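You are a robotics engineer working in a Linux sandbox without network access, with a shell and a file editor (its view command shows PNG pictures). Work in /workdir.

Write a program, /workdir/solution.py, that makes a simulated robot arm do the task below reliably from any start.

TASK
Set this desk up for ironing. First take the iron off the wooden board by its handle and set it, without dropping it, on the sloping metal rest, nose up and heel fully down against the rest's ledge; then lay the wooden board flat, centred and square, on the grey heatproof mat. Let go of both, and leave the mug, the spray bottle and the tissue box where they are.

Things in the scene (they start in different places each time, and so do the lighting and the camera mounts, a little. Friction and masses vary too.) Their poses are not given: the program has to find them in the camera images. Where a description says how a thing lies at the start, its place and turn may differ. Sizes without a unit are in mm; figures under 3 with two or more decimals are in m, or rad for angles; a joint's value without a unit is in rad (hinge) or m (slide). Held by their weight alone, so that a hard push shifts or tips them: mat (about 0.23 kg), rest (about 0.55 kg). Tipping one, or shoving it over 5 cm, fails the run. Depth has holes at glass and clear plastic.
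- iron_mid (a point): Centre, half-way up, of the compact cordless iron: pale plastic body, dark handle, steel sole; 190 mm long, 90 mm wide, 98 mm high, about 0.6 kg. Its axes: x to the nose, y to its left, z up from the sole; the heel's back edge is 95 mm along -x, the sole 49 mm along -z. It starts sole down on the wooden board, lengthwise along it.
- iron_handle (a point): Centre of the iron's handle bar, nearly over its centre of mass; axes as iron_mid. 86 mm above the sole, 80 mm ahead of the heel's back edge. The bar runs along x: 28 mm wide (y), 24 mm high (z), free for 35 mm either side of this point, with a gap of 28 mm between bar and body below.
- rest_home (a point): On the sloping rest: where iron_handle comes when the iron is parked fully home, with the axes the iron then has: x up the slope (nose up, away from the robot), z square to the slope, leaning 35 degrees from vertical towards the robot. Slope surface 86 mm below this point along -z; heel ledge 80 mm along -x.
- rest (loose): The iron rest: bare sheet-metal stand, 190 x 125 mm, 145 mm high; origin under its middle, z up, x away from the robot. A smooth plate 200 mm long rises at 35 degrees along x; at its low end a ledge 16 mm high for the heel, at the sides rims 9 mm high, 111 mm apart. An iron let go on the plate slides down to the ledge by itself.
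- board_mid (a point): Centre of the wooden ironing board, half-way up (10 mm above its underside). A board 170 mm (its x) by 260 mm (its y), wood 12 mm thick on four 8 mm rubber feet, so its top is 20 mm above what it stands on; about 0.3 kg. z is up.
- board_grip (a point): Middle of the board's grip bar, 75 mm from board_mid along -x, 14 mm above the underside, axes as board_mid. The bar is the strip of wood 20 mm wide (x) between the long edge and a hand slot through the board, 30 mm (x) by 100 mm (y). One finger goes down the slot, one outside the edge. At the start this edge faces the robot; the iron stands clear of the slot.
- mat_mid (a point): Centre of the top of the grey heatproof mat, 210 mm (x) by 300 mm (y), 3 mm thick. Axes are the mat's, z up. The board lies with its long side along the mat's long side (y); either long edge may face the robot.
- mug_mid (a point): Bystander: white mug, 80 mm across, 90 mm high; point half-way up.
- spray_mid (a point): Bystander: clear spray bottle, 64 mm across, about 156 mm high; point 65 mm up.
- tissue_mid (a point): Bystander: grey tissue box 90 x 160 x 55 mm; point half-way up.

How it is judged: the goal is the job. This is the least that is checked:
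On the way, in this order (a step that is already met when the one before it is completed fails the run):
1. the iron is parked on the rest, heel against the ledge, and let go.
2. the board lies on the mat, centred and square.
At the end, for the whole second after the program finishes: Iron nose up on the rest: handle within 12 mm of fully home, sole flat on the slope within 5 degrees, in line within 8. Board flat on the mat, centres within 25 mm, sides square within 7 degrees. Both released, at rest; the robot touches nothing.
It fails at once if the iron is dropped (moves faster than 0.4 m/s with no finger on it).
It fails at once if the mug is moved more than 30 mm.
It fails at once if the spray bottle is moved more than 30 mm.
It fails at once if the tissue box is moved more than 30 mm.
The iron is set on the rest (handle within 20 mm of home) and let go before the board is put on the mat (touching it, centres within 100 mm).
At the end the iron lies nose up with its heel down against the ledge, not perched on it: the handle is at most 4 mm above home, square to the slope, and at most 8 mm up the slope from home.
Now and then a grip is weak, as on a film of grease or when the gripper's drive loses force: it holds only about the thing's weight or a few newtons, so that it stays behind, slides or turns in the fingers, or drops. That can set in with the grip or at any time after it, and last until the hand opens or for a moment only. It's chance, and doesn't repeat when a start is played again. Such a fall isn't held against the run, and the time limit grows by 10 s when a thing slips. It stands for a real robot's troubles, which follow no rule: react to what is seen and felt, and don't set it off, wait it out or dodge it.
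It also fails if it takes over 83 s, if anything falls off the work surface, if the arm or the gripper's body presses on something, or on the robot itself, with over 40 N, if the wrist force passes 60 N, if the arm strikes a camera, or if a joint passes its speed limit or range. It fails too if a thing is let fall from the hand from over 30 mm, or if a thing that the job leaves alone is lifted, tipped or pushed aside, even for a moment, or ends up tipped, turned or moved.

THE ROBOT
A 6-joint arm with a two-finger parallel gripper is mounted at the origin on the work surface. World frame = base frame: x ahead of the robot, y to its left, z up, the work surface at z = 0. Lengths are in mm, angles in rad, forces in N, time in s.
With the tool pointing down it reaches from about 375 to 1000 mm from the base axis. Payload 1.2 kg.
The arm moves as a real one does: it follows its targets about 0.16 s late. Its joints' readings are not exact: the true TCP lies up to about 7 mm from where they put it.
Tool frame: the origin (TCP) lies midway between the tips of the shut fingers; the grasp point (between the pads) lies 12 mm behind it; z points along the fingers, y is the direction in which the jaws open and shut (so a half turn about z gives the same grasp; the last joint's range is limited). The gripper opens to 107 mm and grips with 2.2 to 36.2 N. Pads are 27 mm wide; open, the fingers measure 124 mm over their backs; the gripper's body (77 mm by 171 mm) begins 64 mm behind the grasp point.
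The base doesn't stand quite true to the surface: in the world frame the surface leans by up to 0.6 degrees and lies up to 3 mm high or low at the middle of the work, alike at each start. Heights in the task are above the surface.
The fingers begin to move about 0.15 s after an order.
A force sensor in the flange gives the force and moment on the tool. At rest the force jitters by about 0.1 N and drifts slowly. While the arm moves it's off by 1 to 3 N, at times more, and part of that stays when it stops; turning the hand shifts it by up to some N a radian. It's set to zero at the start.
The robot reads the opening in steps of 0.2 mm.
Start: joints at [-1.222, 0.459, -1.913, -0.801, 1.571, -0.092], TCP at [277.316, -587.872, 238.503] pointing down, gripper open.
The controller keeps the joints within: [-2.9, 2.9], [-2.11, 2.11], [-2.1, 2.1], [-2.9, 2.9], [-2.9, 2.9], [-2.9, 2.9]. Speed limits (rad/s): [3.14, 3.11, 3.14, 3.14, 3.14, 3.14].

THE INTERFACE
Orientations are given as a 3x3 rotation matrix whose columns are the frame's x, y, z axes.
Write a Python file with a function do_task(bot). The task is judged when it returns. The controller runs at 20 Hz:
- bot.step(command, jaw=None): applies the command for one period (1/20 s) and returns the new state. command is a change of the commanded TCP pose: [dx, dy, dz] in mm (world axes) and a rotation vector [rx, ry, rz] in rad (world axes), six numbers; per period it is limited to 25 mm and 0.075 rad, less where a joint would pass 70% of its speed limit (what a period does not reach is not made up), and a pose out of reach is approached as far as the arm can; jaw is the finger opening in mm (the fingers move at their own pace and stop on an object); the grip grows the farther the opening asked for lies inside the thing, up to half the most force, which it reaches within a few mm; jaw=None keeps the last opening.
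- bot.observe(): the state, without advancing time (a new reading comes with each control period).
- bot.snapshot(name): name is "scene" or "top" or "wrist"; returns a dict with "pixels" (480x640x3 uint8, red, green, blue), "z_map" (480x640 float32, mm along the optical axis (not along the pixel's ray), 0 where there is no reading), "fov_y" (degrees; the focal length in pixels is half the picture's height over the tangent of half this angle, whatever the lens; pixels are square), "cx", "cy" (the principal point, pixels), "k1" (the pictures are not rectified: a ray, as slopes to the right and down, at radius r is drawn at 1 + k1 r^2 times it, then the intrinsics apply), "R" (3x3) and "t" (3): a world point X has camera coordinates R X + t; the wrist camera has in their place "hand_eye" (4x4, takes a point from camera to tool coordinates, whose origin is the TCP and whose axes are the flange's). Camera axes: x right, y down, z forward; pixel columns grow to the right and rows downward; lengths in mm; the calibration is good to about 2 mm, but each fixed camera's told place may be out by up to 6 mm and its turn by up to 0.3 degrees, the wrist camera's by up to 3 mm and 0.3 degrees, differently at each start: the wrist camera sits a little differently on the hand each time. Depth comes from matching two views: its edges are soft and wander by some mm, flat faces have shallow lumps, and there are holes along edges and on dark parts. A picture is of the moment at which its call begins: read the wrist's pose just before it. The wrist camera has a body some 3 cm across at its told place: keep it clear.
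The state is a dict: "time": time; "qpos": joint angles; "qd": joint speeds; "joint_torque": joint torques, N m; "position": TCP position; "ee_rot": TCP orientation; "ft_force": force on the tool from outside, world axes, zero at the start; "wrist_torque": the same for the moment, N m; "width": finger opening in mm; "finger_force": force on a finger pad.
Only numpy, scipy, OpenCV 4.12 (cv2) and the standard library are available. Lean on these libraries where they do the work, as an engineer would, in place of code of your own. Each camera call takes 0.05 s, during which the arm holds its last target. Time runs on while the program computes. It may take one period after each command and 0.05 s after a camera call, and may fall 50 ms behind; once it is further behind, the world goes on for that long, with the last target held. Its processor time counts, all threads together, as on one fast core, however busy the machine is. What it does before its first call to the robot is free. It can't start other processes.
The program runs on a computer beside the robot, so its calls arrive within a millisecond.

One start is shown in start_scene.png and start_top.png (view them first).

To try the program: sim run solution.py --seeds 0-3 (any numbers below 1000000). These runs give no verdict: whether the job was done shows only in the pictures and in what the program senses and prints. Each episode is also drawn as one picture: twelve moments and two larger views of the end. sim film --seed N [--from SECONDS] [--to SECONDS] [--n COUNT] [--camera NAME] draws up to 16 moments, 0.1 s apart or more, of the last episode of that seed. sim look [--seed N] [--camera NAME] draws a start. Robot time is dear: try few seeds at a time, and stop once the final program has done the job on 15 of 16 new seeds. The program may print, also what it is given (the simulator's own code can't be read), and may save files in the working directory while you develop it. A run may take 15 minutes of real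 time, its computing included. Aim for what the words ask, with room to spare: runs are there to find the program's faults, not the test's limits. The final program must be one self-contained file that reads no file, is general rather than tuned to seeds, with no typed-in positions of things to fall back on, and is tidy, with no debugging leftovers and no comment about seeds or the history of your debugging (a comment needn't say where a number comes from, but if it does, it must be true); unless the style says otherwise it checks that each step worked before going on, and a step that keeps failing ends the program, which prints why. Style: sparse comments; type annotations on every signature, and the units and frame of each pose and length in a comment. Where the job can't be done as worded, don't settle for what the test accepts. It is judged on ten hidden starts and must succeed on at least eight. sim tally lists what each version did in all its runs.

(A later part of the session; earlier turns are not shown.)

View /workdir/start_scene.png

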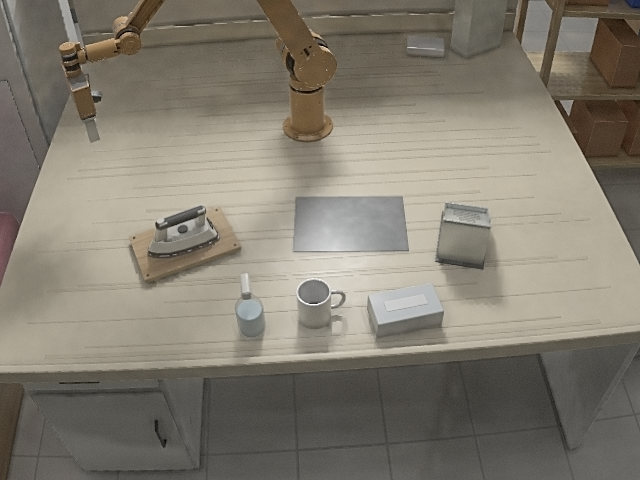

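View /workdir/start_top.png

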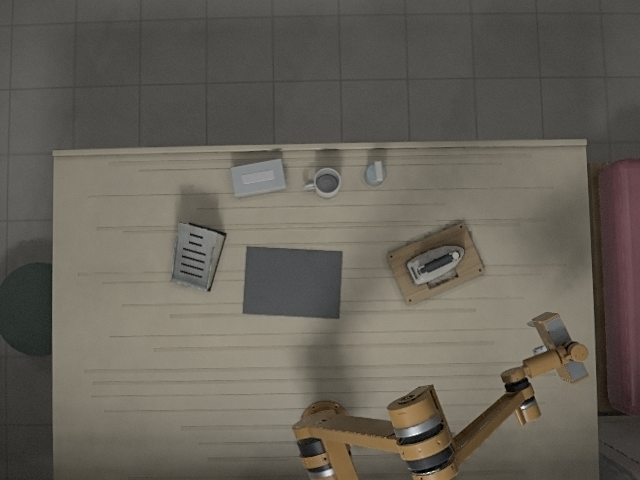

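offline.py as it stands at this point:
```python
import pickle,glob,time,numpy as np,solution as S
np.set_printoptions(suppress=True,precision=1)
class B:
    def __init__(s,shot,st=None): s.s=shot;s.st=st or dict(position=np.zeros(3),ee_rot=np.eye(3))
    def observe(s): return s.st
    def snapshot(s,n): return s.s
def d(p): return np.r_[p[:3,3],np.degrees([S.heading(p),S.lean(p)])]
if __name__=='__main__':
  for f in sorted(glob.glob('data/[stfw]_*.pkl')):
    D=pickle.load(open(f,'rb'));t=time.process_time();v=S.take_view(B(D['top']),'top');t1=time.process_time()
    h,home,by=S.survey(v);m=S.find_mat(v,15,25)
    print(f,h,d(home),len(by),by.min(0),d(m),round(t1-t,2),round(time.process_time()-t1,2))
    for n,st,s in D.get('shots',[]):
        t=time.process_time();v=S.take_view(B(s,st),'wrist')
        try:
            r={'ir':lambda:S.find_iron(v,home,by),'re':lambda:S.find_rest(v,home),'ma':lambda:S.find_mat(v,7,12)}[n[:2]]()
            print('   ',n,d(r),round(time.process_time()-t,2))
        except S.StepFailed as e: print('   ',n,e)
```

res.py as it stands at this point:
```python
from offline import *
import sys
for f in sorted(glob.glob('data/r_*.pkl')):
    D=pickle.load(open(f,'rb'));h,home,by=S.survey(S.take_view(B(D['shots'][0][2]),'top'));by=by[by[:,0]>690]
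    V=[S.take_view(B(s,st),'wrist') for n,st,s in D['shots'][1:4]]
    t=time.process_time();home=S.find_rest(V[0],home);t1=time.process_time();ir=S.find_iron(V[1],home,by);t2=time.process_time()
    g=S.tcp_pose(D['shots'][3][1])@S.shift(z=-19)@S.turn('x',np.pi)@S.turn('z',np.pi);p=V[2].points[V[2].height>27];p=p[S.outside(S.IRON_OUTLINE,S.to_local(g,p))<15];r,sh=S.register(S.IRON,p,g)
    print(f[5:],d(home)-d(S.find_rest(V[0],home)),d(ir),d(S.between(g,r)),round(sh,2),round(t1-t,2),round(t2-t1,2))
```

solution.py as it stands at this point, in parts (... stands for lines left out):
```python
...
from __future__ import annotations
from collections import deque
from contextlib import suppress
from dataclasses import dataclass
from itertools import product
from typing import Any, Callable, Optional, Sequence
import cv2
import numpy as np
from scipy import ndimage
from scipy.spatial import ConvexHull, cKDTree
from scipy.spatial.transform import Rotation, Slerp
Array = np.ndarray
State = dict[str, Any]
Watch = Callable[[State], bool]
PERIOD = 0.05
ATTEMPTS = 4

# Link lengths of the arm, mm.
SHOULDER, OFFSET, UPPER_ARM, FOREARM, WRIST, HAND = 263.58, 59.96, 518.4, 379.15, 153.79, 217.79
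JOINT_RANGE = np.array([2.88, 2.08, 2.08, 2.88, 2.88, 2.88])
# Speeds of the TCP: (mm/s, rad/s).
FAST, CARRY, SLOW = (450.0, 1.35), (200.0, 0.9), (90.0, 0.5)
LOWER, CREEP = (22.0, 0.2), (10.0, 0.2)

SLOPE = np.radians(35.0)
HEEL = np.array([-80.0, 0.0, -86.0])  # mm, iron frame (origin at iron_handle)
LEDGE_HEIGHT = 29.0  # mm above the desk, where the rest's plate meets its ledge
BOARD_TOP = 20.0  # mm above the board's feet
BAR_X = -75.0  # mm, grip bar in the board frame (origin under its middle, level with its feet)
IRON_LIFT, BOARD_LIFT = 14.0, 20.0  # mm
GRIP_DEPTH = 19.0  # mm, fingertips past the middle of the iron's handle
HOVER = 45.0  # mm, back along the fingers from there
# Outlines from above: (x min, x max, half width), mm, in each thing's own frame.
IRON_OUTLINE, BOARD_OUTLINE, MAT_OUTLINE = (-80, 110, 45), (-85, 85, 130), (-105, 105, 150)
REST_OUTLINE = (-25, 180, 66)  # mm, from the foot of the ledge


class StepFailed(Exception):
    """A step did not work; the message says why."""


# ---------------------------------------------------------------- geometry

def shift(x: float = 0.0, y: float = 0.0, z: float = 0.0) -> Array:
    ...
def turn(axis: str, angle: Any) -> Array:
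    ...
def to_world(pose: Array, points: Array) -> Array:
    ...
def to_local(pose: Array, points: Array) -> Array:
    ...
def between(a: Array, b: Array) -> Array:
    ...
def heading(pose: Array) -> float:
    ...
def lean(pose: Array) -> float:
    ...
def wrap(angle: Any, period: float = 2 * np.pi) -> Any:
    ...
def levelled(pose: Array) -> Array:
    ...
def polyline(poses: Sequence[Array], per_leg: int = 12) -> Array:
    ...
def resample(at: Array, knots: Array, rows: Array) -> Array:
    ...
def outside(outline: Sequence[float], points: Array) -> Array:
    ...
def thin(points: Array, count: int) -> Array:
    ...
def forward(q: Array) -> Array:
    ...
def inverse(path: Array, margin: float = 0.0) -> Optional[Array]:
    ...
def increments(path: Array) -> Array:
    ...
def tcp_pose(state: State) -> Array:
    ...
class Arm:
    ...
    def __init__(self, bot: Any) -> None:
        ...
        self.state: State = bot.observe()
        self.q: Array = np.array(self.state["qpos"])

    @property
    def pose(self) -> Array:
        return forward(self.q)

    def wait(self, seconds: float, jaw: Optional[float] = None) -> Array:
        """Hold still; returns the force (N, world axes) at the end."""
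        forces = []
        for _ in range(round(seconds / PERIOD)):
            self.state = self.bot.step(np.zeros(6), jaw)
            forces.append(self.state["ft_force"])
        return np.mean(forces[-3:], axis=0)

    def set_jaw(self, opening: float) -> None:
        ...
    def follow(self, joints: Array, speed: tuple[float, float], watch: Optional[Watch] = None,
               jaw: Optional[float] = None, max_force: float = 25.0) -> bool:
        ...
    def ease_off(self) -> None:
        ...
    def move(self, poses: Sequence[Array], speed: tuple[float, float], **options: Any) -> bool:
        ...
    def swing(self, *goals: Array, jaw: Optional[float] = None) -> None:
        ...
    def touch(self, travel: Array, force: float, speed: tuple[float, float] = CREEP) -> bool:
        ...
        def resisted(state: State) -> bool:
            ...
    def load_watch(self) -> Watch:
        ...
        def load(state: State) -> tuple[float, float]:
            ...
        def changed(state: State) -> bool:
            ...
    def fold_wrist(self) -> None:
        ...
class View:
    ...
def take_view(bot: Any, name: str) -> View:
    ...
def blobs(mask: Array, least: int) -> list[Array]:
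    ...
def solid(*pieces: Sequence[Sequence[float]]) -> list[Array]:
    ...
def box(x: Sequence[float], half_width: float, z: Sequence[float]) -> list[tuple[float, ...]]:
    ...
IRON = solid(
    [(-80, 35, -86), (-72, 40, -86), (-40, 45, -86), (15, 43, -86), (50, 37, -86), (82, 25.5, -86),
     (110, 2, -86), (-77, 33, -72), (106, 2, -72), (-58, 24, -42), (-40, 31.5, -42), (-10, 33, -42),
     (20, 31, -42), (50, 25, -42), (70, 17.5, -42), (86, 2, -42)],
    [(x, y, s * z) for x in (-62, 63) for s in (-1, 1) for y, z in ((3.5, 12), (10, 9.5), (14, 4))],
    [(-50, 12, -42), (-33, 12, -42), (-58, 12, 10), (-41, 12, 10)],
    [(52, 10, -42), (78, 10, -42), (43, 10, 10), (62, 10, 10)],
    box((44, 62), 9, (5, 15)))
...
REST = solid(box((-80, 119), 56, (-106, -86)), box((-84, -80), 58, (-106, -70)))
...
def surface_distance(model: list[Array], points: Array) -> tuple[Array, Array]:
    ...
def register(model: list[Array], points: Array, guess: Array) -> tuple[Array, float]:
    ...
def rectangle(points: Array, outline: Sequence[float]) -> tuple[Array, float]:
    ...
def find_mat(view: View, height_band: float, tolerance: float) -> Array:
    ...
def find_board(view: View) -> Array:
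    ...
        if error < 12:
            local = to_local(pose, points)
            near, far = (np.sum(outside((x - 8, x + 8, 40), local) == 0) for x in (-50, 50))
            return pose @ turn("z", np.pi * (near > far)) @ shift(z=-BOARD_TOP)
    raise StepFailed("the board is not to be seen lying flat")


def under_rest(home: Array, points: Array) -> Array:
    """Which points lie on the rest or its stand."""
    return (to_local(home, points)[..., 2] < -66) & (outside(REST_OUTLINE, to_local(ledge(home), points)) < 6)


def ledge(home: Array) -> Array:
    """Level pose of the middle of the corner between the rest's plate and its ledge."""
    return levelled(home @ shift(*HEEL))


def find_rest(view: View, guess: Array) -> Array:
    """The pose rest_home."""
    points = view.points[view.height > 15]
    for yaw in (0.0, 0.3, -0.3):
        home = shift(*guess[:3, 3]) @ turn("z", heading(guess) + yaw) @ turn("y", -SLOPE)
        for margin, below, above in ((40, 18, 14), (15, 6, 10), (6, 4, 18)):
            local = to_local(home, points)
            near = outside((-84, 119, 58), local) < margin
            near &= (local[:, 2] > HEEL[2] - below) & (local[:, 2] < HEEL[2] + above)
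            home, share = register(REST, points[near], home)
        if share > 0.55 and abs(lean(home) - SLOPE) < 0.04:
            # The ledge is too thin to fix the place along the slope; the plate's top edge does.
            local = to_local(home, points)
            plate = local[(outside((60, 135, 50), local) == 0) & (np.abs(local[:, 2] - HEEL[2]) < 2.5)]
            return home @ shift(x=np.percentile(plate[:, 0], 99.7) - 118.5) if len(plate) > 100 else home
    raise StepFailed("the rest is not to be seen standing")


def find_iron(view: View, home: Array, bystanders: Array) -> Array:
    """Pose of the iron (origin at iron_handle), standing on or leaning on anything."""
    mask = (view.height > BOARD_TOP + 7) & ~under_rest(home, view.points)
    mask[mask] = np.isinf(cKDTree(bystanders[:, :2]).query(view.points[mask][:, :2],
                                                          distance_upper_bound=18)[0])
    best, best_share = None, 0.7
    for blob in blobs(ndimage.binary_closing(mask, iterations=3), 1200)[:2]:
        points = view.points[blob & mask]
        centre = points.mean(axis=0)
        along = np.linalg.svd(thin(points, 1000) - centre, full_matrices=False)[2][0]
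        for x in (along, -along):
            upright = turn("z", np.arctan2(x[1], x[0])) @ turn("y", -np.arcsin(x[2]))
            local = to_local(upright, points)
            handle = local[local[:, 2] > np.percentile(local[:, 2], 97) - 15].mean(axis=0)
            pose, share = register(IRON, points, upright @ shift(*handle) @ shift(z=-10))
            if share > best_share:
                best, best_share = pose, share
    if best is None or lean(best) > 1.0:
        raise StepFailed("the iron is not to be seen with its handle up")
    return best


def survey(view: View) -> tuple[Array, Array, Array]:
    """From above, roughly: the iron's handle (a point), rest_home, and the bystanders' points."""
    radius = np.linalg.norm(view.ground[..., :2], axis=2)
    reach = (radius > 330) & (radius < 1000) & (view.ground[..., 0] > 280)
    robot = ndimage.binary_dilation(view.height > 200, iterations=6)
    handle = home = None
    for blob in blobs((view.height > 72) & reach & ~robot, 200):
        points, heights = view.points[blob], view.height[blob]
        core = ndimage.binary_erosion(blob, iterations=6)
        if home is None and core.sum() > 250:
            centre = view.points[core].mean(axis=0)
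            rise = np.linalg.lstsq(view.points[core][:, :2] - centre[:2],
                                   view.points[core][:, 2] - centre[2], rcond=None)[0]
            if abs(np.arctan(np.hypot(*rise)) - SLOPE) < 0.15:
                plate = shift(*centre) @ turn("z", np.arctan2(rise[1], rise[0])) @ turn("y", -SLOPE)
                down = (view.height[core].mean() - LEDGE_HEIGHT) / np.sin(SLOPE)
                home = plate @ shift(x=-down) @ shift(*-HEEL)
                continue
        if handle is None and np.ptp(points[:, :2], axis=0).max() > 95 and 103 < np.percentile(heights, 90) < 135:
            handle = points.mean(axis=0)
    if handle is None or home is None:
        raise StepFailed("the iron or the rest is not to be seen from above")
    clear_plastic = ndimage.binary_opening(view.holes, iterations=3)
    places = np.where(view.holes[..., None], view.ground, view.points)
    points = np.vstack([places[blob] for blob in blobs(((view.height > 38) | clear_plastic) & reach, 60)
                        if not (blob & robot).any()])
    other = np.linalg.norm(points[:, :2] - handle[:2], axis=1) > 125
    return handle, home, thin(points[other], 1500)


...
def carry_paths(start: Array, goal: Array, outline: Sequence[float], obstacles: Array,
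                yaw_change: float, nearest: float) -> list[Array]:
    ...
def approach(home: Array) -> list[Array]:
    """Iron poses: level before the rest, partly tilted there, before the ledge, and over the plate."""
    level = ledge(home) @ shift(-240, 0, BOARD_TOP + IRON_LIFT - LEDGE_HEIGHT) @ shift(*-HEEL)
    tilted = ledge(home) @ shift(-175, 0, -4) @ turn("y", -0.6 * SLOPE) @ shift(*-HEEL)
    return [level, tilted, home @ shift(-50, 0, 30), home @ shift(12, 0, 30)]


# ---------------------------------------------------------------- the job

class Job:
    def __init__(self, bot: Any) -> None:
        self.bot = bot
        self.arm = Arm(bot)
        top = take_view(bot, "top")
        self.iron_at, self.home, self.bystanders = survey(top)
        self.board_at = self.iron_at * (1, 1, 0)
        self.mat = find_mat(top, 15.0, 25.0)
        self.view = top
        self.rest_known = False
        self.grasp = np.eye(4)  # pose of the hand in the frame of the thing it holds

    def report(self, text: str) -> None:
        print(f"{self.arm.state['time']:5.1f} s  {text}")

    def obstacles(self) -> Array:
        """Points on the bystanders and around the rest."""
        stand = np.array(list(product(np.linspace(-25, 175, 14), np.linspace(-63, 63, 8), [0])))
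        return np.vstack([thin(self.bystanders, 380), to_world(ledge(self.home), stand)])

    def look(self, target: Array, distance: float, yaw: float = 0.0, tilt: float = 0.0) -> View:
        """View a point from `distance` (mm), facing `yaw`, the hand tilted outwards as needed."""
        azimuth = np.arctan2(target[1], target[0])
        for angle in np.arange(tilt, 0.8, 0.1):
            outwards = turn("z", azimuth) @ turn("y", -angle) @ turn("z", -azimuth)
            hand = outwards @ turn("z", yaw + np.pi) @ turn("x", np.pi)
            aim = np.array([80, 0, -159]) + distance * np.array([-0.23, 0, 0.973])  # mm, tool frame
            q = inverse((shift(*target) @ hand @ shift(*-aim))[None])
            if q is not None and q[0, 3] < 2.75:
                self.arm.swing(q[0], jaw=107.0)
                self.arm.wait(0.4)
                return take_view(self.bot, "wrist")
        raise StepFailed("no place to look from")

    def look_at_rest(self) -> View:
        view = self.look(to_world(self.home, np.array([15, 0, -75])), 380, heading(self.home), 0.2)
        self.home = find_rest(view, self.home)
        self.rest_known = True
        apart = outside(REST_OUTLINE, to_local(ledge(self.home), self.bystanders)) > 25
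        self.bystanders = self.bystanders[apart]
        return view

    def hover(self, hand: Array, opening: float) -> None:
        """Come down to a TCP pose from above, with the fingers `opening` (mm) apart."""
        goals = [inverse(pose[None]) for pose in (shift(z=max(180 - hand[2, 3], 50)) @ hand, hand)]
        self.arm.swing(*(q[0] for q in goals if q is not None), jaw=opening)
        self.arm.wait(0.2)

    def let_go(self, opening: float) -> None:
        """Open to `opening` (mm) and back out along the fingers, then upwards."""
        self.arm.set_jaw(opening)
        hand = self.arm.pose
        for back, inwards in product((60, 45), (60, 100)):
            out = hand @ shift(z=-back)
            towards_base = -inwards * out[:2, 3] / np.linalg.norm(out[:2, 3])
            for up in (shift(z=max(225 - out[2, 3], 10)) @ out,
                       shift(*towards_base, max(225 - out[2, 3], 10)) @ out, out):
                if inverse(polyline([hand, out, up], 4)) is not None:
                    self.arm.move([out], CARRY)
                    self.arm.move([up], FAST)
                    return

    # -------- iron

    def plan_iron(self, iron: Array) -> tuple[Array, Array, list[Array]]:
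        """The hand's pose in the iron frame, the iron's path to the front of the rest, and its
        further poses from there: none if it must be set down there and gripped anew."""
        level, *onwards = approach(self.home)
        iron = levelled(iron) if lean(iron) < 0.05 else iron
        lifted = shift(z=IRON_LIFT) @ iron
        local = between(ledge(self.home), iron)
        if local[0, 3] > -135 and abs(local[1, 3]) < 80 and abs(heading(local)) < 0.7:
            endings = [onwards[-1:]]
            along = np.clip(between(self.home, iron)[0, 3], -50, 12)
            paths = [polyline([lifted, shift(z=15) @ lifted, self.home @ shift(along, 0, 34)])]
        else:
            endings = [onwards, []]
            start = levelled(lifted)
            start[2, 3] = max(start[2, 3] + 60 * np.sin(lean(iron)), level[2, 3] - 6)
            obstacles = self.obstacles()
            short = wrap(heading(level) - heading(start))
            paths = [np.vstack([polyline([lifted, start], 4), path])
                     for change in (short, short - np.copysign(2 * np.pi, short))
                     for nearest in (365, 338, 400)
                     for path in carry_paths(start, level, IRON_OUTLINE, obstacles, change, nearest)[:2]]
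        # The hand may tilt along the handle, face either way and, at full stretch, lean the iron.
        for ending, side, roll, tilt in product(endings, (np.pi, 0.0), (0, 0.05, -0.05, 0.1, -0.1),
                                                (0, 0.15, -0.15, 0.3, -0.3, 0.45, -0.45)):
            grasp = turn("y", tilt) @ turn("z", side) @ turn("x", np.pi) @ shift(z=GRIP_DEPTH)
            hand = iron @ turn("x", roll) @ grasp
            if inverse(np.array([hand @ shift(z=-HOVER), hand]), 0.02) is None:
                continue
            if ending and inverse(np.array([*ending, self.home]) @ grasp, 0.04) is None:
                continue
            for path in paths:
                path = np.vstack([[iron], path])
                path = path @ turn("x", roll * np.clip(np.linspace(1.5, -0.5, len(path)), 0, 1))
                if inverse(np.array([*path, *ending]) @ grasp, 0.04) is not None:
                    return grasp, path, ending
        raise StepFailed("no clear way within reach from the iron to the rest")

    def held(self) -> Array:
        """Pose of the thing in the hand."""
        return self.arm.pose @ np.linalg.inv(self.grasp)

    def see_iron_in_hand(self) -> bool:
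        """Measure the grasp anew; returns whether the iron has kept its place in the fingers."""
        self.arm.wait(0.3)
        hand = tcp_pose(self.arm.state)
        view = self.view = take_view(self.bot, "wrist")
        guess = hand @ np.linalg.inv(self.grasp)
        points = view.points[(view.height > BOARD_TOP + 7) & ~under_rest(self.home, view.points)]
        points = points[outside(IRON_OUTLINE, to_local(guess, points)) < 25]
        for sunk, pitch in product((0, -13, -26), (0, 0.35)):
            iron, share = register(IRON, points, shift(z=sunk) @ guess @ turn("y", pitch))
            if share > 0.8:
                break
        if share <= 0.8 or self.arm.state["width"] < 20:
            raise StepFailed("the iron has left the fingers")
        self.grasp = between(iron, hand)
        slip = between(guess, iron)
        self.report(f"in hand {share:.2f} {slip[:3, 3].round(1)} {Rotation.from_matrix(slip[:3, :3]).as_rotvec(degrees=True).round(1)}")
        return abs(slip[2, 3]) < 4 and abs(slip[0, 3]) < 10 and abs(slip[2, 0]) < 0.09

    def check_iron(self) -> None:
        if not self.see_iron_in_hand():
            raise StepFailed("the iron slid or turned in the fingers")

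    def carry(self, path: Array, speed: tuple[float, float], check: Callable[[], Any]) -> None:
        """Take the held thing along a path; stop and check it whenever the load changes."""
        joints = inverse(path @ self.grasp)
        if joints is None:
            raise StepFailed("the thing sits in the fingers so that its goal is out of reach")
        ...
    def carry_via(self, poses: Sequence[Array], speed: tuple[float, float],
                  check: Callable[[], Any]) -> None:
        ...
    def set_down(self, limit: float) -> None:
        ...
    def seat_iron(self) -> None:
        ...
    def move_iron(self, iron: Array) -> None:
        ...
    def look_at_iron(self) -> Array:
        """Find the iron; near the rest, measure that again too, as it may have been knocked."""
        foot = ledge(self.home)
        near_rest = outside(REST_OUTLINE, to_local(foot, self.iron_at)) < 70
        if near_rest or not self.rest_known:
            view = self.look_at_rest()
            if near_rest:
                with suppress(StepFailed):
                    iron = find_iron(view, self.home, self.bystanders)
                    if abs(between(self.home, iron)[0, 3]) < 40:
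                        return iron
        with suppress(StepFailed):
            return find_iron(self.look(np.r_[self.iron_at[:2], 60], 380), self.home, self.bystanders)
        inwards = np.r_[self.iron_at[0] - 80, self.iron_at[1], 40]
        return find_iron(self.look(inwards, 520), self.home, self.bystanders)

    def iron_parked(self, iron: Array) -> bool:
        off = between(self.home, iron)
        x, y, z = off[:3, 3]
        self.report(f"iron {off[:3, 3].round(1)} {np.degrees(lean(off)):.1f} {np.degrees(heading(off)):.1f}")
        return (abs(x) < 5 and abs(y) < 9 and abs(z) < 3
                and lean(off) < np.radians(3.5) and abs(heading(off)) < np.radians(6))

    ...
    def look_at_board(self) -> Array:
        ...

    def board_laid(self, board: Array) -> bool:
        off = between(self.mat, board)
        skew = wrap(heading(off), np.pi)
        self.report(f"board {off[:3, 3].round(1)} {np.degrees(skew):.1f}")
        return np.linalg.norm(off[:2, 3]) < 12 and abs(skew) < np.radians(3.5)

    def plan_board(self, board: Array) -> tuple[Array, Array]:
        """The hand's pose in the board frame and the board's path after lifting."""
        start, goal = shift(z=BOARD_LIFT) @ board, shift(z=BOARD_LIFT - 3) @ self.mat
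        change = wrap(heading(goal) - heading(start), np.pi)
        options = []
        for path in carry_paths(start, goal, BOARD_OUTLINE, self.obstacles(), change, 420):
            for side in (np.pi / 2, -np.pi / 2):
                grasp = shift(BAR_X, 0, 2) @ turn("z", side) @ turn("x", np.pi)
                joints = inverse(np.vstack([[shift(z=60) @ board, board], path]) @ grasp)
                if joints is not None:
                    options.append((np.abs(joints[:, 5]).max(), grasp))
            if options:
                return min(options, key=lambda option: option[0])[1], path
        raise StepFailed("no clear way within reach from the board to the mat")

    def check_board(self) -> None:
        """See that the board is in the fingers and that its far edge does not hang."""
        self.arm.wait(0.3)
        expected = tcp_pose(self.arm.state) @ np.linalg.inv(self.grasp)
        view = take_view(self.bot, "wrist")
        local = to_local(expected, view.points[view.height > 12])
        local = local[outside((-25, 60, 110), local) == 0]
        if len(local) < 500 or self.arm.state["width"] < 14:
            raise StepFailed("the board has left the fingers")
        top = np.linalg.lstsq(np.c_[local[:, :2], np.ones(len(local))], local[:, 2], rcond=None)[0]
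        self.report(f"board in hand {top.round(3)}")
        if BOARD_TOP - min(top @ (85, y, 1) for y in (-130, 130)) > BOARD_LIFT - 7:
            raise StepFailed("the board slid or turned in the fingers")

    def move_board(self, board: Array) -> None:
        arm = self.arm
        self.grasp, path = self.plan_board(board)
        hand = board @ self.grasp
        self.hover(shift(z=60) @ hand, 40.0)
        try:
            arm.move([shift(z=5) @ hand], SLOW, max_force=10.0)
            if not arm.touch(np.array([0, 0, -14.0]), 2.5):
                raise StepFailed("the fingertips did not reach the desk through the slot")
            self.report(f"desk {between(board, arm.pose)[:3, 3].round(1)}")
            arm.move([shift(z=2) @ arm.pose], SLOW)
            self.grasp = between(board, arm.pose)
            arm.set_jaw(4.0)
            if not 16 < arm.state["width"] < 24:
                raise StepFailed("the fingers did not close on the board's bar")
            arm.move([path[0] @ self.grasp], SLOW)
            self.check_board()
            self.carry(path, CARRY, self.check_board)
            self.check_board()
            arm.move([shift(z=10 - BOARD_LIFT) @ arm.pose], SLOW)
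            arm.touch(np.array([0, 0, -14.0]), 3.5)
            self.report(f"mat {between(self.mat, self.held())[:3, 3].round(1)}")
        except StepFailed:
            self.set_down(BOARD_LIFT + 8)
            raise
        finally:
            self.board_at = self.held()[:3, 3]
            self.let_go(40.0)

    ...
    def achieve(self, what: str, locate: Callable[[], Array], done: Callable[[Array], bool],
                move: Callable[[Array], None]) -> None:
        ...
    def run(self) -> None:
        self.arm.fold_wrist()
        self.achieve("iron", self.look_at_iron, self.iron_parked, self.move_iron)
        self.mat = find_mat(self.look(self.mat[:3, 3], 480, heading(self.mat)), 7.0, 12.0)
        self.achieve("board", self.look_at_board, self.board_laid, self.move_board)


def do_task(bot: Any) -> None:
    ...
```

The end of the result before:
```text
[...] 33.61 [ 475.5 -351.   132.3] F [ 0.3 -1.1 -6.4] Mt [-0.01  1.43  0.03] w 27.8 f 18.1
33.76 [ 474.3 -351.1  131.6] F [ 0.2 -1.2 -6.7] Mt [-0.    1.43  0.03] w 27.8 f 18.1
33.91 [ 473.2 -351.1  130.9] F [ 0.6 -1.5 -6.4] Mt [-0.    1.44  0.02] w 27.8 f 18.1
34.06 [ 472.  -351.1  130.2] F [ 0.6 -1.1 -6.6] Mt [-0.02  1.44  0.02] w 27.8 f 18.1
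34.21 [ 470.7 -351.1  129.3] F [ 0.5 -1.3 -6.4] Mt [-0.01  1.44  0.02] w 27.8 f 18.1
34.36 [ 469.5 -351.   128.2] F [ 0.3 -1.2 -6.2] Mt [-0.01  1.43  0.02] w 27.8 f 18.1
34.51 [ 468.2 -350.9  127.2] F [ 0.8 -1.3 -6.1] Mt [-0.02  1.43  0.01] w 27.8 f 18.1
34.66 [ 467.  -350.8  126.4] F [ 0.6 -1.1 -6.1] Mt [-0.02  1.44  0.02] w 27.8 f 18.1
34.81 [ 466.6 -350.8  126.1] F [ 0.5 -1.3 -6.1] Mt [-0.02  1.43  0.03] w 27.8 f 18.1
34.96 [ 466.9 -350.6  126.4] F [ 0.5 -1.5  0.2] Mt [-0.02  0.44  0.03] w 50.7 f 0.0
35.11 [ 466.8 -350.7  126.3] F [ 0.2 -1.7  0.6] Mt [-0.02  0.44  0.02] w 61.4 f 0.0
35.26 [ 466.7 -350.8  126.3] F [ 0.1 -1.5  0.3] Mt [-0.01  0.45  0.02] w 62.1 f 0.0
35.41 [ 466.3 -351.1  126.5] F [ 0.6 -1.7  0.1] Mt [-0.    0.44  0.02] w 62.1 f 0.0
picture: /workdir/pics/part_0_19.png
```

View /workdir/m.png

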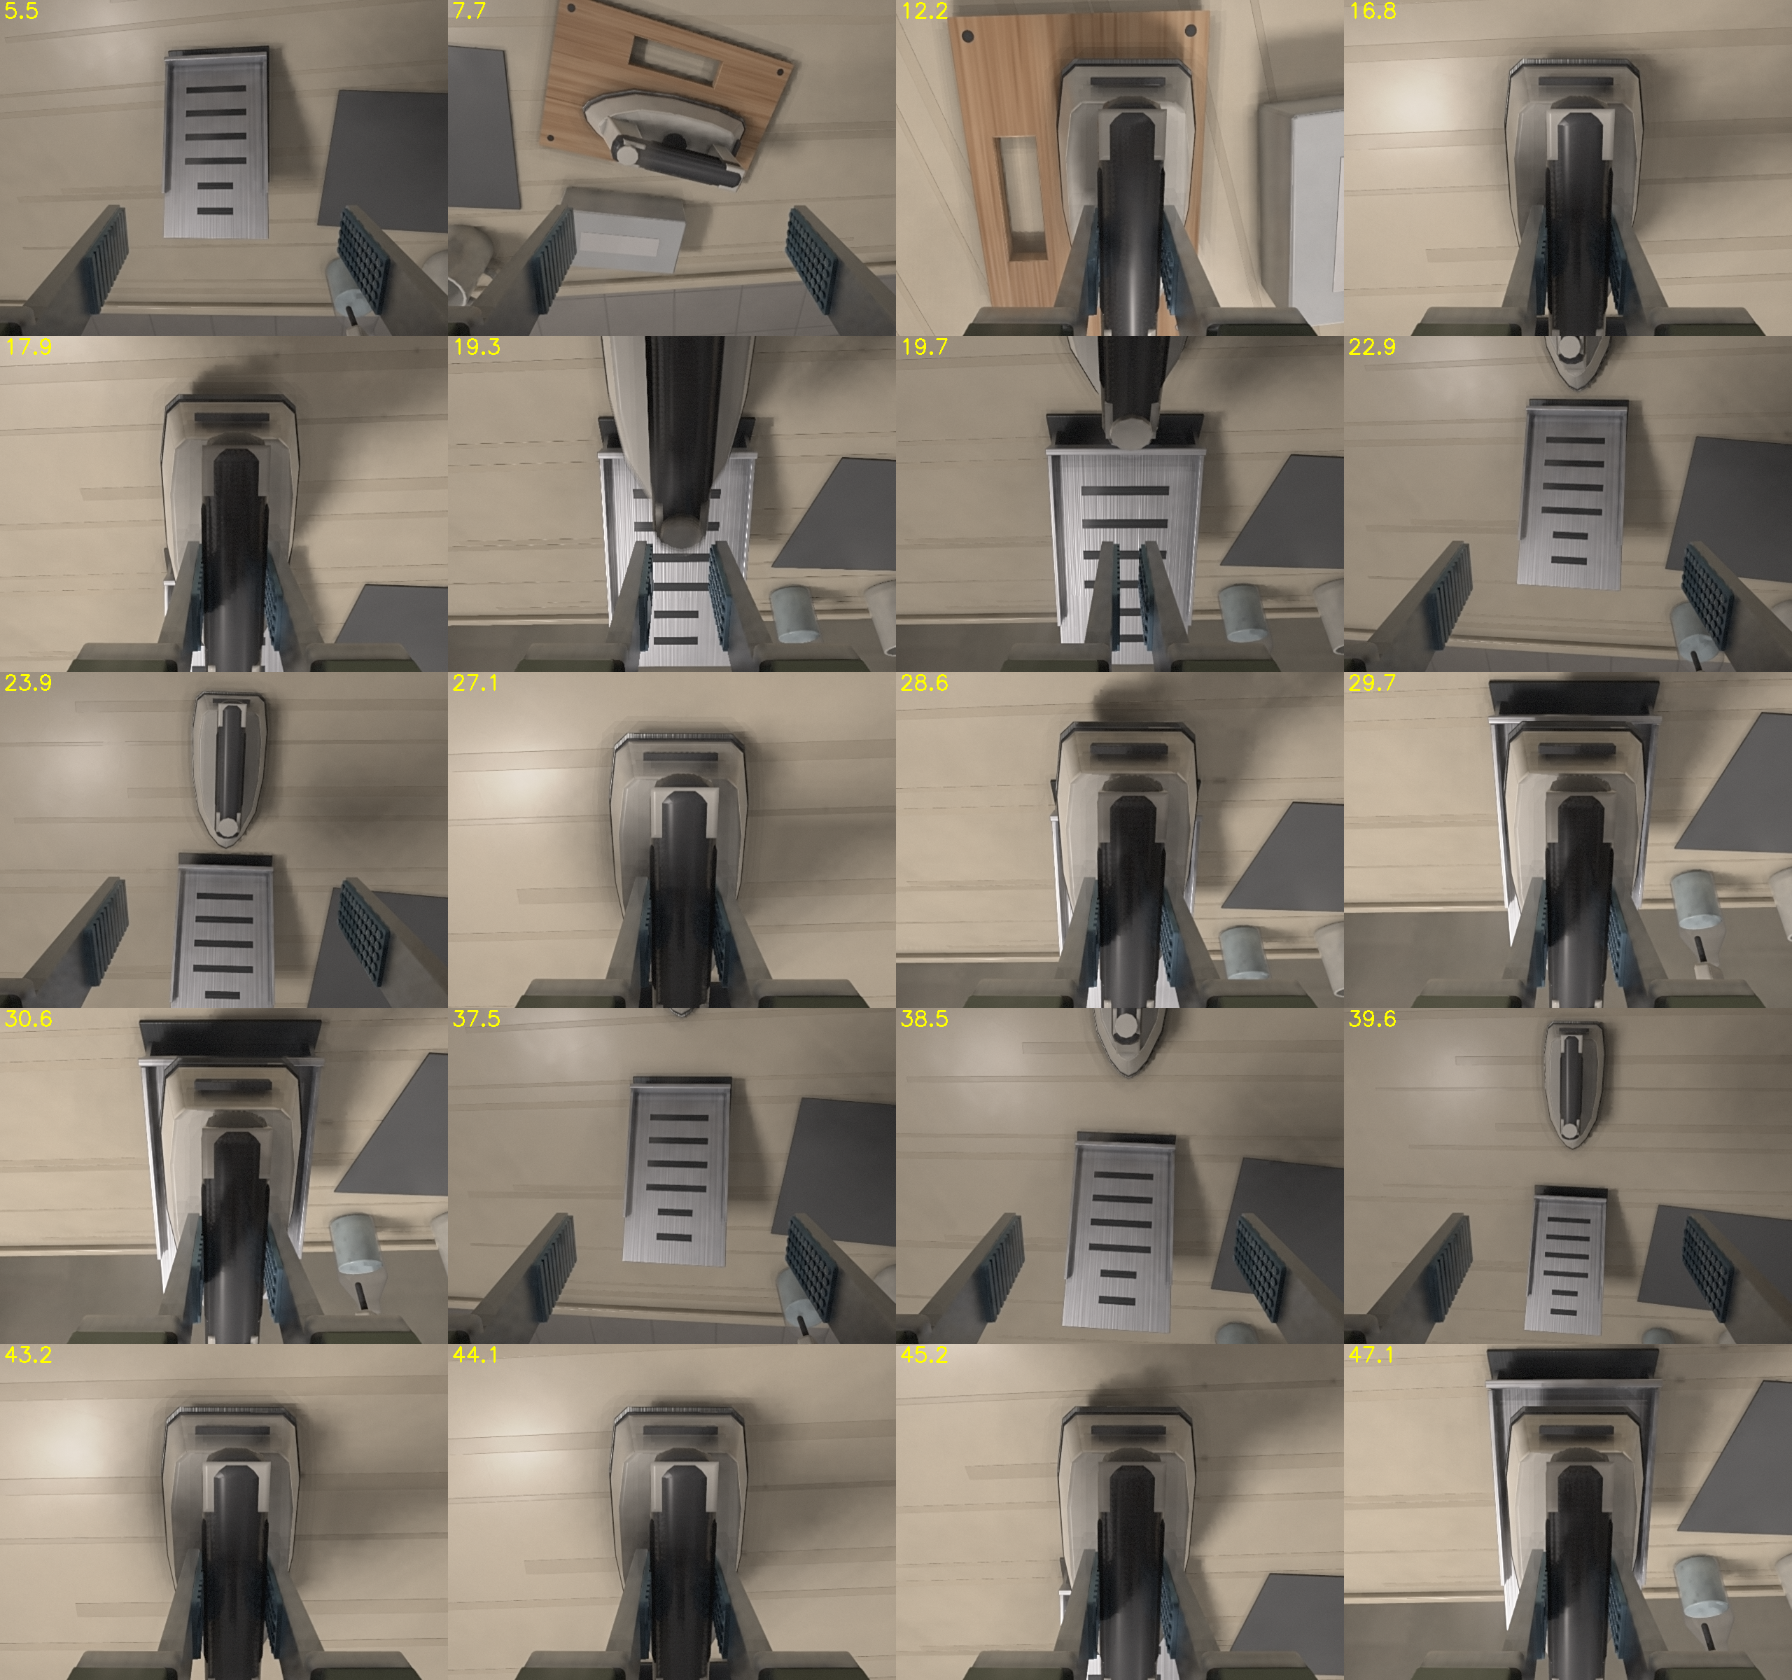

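```bash
cd /workdir; python3 - <<'E'
s=open('solution.py').read()
def rep(a,b,new):
    global s
    i=s.index(a);j=s.index(b,i);s=s[:i]+new+s[j:]
def sub(a,b):
    global s
    assert a in s,a
    s=s.replace(a,b)
rep("def under_rest","def survey",'''def ledge(home: Array) -> Array:
    """Level pose of the middle of the corner between the rest's plate and its ledge."""
    return levelled(home @ shift(*HEEL))


def on_stand(home: Array, points: Array) -> Array:
    """Which points belong to the rest."""
    low = to_local(home, points)[..., 2] < HEEL[2] + 20
    return low & (outside(REST_OUTLINE, to_local(ledge(home), points)) < 6)


def fit_rest(points: Array, guess: Array) -> Array:
    """The pose rest_home."""
    for yaw in (0.0, 0.3, -0.3):
        home = shift(*guess[:3, 3]) @ turn("z", heading(guess) + yaw) @ turn("y", -SLOPE)
        for margin, below, above in ((40, 18, 14), (15, 6, 10), (6, 4, 18)):  # mm
            local = to_local(home, points)
            near = outside(PLATE_OUTLINE, local) < margin
            near &= (local[:, 2] > HEEL[2] - below) & (local[:, 2] < HEEL[2] + above)
            home, share = register(REST, points[near], home)
        if share > 0.55 and abs(lean(home) - SLOPE) < 0.03:
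            return home
    raise StepFailed("the rest is not to be seen standing")


def find_rest(view: View, guess: Array) -> Array:
    """The pose rest_home, from a view of the whole rest."""
    points = view.points[view.height > 15]
    home = fit_rest(points, guess)
    # The ledge is too thin to fix the place along the slope from afar; the plate's top edge does.
    local = to_local(home, points)
    top = local[(outside((60, 135, 50), local) == 0) & (np.abs(local[:, 2] - HEEL[2]) < 2.5), 0]
    return home @ shift(x=np.percentile(top, 99.7) - PLATE_OUTLINE[1]) if len(top) > 100 else home


def loose_things(view: View, home: Array, bystanders: Array, near: Array) -> list[Array]:
    """Points of each tall thing around `near` that is neither the rest nor a bystander."""
    mask = (view.height > BOARD_TOP + 7) & ~on_stand(home, view.points)
    mask &= np.linalg.norm(view.points - near, axis=2) < 400
    gaps = cKDTree(bystanders[:, :2]).query(view.points[mask][:, :2], distance_upper_bound=18)[0]
    mask[mask] = np.isinf(gaps)
    return [view.points[blob & mask] for blob in blobs(ndimage.binary_closing(mask, iterations=3), 100)]


def find_iron(things: list[Array]) -> Array:
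    """Pose of the iron, standing on or leaning on anything."""
    best, best_share = None, 0.7
    for points in things[:2]:
        sample = thin(points, 1000)
        along = np.linalg.svd(sample - sample.mean(axis=0), full_matrices=False)[2][0]
        if np.ptp(points @ along) < 150:
            continue
        for x in (along, -along):
            upright = turn("z", np.arctan2(x[1], x[0])) @ turn("y", -np.arcsin(x[2]))
            local = to_local(upright, points)
            handle = local[local[:, 2] > np.percentile(local[:, 2], 97) - 15].mean(axis=0)
            pose, share = register(IRON, points, upright @ shift(*handle) @ shift(z=-10))
            if share > best_share:
                best, best_share = pose, share
    if best is None or lean(best) > 1.0:
        raise StepFailed("the iron is not to be seen with its handle up")
    return best


''')
sub("REST_OUTLINE = (-25, 180, 66)  # mm, from the foot of the ledge\n","REST_OUTLINE = (-25, 180, 66)  # mm, from the foot of the ledge\nPLATE_OUTLINE = (-84, 118.5, 58)  # mm, rest_home frame\n")
sub("        if local[0, 3] > -135 and abs(local[1, 3]) < 80 and abs(heading(local)) < 0.7:","        if iron[2, 0] > 0.15 and self.before_rest(iron):")
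sub("        local = between(ledge(self.home), iron)\n","")
rep("    def held","    def iron_parked",'''    def before_rest(self, iron: Array) -> bool:
        """Whether the iron reaches on to the rest from its low end."""
        local = between(ledge(self.home), iron)
        return local[0, 3] > -140 and abs(local[1, 3]) < 80 and abs(heading(local)) < 0.7

    def see_iron_in_hand(self) -> View:
        """Measure the grasp anew and note any slip; fails if the iron is no longer safely held."""
        self.arm.wait(0.3)
        hand = tcp_pose(self.arm.state)
        view = take_view(self.bot, "wrist")
        guess = hand @ np.linalg.inv(self.grasp)
        points = view.points[(view.height > BOARD_TOP + 7) & ~on_stand(self.home, view.points)]
        points = points[outside(IRON_OUTLINE, to_local(guess, points)) < 25]
        for sunk, pitch in product((0, -13, -26), (0, 0.35)):
            iron, share = register(IRON, points, shift(z=sunk) @ guess @ turn("y", pitch))
            if share > 0.8:
                break
        if share <= 0.8 or not self.arm.holding:
            raise StepFailed("the iron has left the fingers")
        self.grasp = between(iron, hand)
        slip = between(guess, iron)
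        self.slipped |= abs(slip[2, 3]) > 4 or abs(slip[0, 3]) > 10 or abs(slip[2, 0]) > 0.09
        if self.grasp[2, 3] > -4 or abs(self.grasp[0, 3]) > 30 or abs(slip[2, 0]) > 0.45:
            raise StepFailed("the iron is sliding out of the fingers")
        return view

    def check_iron(self) -> None:
        """For places where the iron can be set down: any slip calls for a new grip."""
        self.see_iron_in_hand()
        if self.slipped:
            raise StepFailed("the iron slid or turned in the fingers")

    def seat_iron(self) -> None:
        """From over the plate: lower the sole on to it, then the heel against the ledge."""
        arm = self.arm
        # Seeing the rest in the same picture as the iron cancels the arm's own error.
        view = self.see_iron_in_hand()
        points = view.points[view.height > 15]
        points = points[outside(PLATE_OUTLINE, to_local(self.home, points)) < 40]
        self.home = fit_rest(points[surface_distance(IRON, to_local(self.held(), points))[0] > 5], self.home)
        up_slope, normal = self.home[:3, 0], self.home[:3, 2]
        self.carry_via([self.home @ shift(10, 0, 28), self.home @ shift(9, 0, 12)], SLOW)
        self.see_iron_in_hand()
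        arm.move([self.home @ shift(6, 0, 8) @ self.grasp], SLOW)
        arm.touch(-14 * normal, 2.5)
        if abs(between(self.home, self.held())[2, 3]) > 4:
            self.see_iron_in_hand()
            if between(self.home, self.held())[2, 3] > 4:
                self.carry_via(approach(self.home)[:1:-1], SLOW)
                raise StepFailed("the iron does not go down between the rest's rims")
        arm.move([shift(*0.7 * normal) @ arm.pose], SLOW)
        arm.touch(-12 * up_slope, 2.5)

    def make_safe(self) -> None:
        """Bring the held iron to where it can be set down flat."""
        iron = self.held()
        off = between(self.home, iron)
        level, tilted, before, over = approach(self.home)
        if not self.before_rest(iron):
            poses = [shift(z=5) @ levelled(iron)] if lean(iron) > 0.06 else []
        elif off[0, 3] > -3 and off[2, 3] < 16:
            poses = []
        else:
            poses = [over, before, tilted, level] if off[0, 3] > -30 else [tilted, level]
        if poses:
            self.arm.move([pose @ self.grasp for pose in poses], CARRY,
                          watch=lambda state: state["width"] < 20)

    def move_iron(self, iron: Array) -> None:
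        arm = self.arm
        self.grasp, path, onwards = self.plan_iron(iron)
        self.slipped = lifted = False
        hand = path[0] @ self.grasp
        self.hover(hand @ shift(z=-HOVER), IRON_JAW)
        try:
            arm.move([hand], SLOW, max_force=10.0)
            arm.wait(0.15)
            arm.set_jaw(10.0)
            if not 24 < arm.state["width"] < 32:
                raise StepFailed("the fingers did not close on the iron's handle")
            arm.move([path[1] @ self.grasp], SLOW)
            self.check_iron()
            lifted = True
            self.carry(path[1:], CARRY, self.see_iron_in_hand)
            if not onwards:
                raise StepFailed("the rest is out of reach with this grip")
            if len(onwards) > 1:
                self.check_iron()
                self.carry_via([onwards.pop(0)], CARRY)
                self.check_iron()
            self.carry_via(onwards, DOCK)
            self.seat_iron()
        except StepFailed:
            arm.wait(0.2)
            if lifted and arm.holding:
                with suppress(StepFailed):
                    self.make_safe()
            self.set_down(60.0)
            raise
        finally:
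            self.iron_at = self.held()[:3, 3]
            self.let_go(IRON_JAW)

    def look_at_iron(self) -> Array:
        """Find the iron; near the rest, measure that again too, as it may have been knocked."""
        if outside(REST_OUTLINE, to_local(ledge(self.home), self.iron_at)) < 70:
            view = self.look_at_rest()
        else:
            view = self.look(np.r_[self.iron_at[:2], 60], 380)
        things = loose_things(view, self.home, self.bystanders, self.iron_at)
        for _ in range(2):
            with suppress(StepFailed):
                return find_iron(things)
            self.iron_at = things[0].mean(axis=0) if things else self.iron_at - (120, 0, 0)
            view = self.look(np.r_[self.iron_at[:2] - (30, 0), 50], 480)
            things = loose_things(view, self.home, self.bystanders, self.iron_at)
        return find_iron(things)

''')
sub('''    # -------- iron
''','''    def held(self) -> Array:
        """Pose of the thing in the hand."""
        return self.arm.pose @ np.linalg.inv(self.grasp)

    def carry(self, path: Array, speed: tuple[float, float], check: Callable[[], Any]) -> None:
        """Take the held thing along a path; stop and check it whenever the load changes."""
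        while len(path):
            joints = inverse(path @ self.grasp)
            if joints is None:
                raise StepFailed("the thing sits in the fingers so that its goal is out of reach")
            if not self.arm.follow(joints, speed, self.arm.load_watch()):
                return
            check()
            reached = np.linalg.norm(joints - self.arm.q, axis=1).argmin()
            path = path[min(reached + 1, len(path) - 1):] if len(path) > 1 else path[:0]

    def set_down(self, limit: float) -> None:
        """Lower whatever is still in the fingers, by up to `limit` (mm), until it is supported."""
        self.arm.wait(0.1)
        if self.arm.holding:
            self.arm.touch(np.array([0, 0, -limit]), 3.0, LOWER)

    # -------- iron

    def carry_via(self, poses: Sequence[Array], speed: tuple[float, float]) -> None:
        self.carry(polyline([self.held(), *poses]), speed, self.see_iron_in_hand)
''')
sub('''    def wait(self''','''    @property
    def holding(self) -> bool:
        return self.state["width"] > 14 and self.state["finger_force"] > 0.5

    def wait(self''')
sub('''        self.view = top
        self.rest_known = False
''','''        self.slipped = False
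''')
sub("        self.rest_known = True\n","")
sub('''        self.achieve("iron"''','''        self.look_at_rest()
        self.achieve("iron"''')
sub("FAST, CARRY, SLOW = (450.0, 1.35), (200.0, 0.9), (90.0, 0.5)","FAST, CARRY, DOCK, SLOW = (450.0, 1.35), (200.0, 0.9), (130.0, 0.5), (90.0, 0.5)")
sub("HOVER = 45.0","IRON_JAW, BOARD_JAW = 62.0, 40.0  # mm, openings for reaching in and letting go\nHOVER = 45.0")
sub("hand, 40.0)","hand, BOARD_JAW)");sub("let_go(40.0)","let_go(BOARD_JAW)")
sub('''if len(local) < 500 or self.arm.state["width"] < 14''','''if len(local) < 500 or not self.arm.holding''')
import re
s=re.sub(r' +self.report\(f"(board in hand|desk|mat) .*\n','',s)
sub('''self.report(f"iron {off[:3, 3].round(1)} {np.degrees(lean(off)):.1f} {np.degrees(heading(off)):.1f}")''','''self.report(f"iron from home: {x:.1f} mm up the slope, {y:.1f} aside, {z:.1f} above, "
                    f"tilted {np.degrees(lean(off)):.1f} deg, turned {np.degrees(heading(off)):.1f} deg")''')
rep("        skew = wrap(","    def plan_board",'''        distance, skew = np.linalg.norm(off[:2, 3]), wrap(heading(off), np.pi)
        self.report(f"board from the mat's centre: {distance:.1f} mm, turned {np.degrees(skew):.1f} deg")
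        return distance < 12 and abs(skew) < np.radians(3.5)

''')
open('solution.py','w').write(s)
E
cat > res.py <<'E'
from offline import *
for f in sorted(glob.glob('data/r_*.pkl')):
    D=pickle.load(open(f,'rb'));h,home,by=S.survey(S.take_view(B(D['shots'][0][2]),'top'))
    home=S.find_rest(S.take_view(B(*D['shots'][1][2:0:-1]),'wrist'),home)
    for n,st,s in D['shots'][2:]:
        T=S.tcp_pose(st);g=T@S.shift(z=-19)@S.turn('x',np.pi)@S.turn('z',np.pi);o=S.between(home,g)
        if 26<st['width']<30 and abs(o[0,3]-12)<14 and o[2,3]>22:
            v=S.take_view(B(s,st),'wrist');p=v.points[(v.height>27)&~S.on_stand(home,v.points)];p=p[S.outside(S.IRON_OUTLINE,S.to_local(g,p))<25];ir,sh=S.register(S.IRON,p,g)
            t=time.process_time();p=v.points[v.height>15];p=p[S.outside(S.PLATE_OUTLINE,S.to_local(home,p))<40]
            r=S.fit_rest(p[S.surface_distance(S.IRON,S.to_local(ir,p))[0]>5],home);print(f,round(st['time'],1),d(S.between(home,r)),round(time.process_time()-t,2))
E
OMP_NUM_THREADS=1 python3 res.py
```

```text
data/r_10073.pkl 30.6 [-2.2  1.3  1.5 -0.5  0.1] 0.05
data/r_11842.pkl 29.7 [21.9  1.6 -2.8 -0.   0.8] 0.06
data/r_12535.pkl 19.9 [ 0.1  0.7  1.9 -0.4  0.2] 0.04
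data/r_15696.pkl 29.0 [-1.5  0.3  2.5 -0.2  0.1] 0.04
data/r_17129.pkl 21.3 [-1.3  0.5  2.6 -0.2  0.2] 0.04
data/r_1807.pkl 21.9 [-2.1  1.   1.6  0.3  0.1] 0.04
data/r_20776.pkl 22.5 [-1.3 -0.6  2.8  0.1  0. ] 0.04
data/r_22380.pkl 20.1 [-0.8  1.3  1.1  0.3  0.1] 0.04
data/r_25613.pkl 21.3 [-1.2  1.1  0.2 -0.3  0.1] 0.04
data/r_26894.pkl 20.0 [-1.7  2.1  1.  -0.1  0.1] 0.04
data/r_27376.pkl 22.1 [ 0.5  0.4  2.6 -0.1  0.1] 0.04
data/r_34011.pkl 19.7 [-0.5  0.8  0.7 -0.2  0.1] 0.04
data/r_364.pkl 19.8 [-0.4  1.3 -0.2 -0.3  0. ] 0.04
data/r_377.pkl 20.7 [ 0.1  0.6  1.4 -0.1  0.3] 0.06
data/r_5627.pkl 21.6 [-2.4  1.4  0.2 -0.1  0.2] 0.06
data/r_6011.pkl 21.4 [-1.1  0.5  2.3  0.1  0.1] 0.05
data/r_6683.pkl 21.0 [-1.3 -0.1  1.8 -0.3  0.1] 0.06
data/r_7645.pkl 21.2 [-2.4  0.6  2.8  0.3  0.2] 0.06
data/r_9104.pkl 29.2 [-2.   1.3 -0.  -0.1  0.1] 0.06
data/r_99.pkl 31.0 [-1.2  0.7  0.6  0.   0.1] 0.06
```

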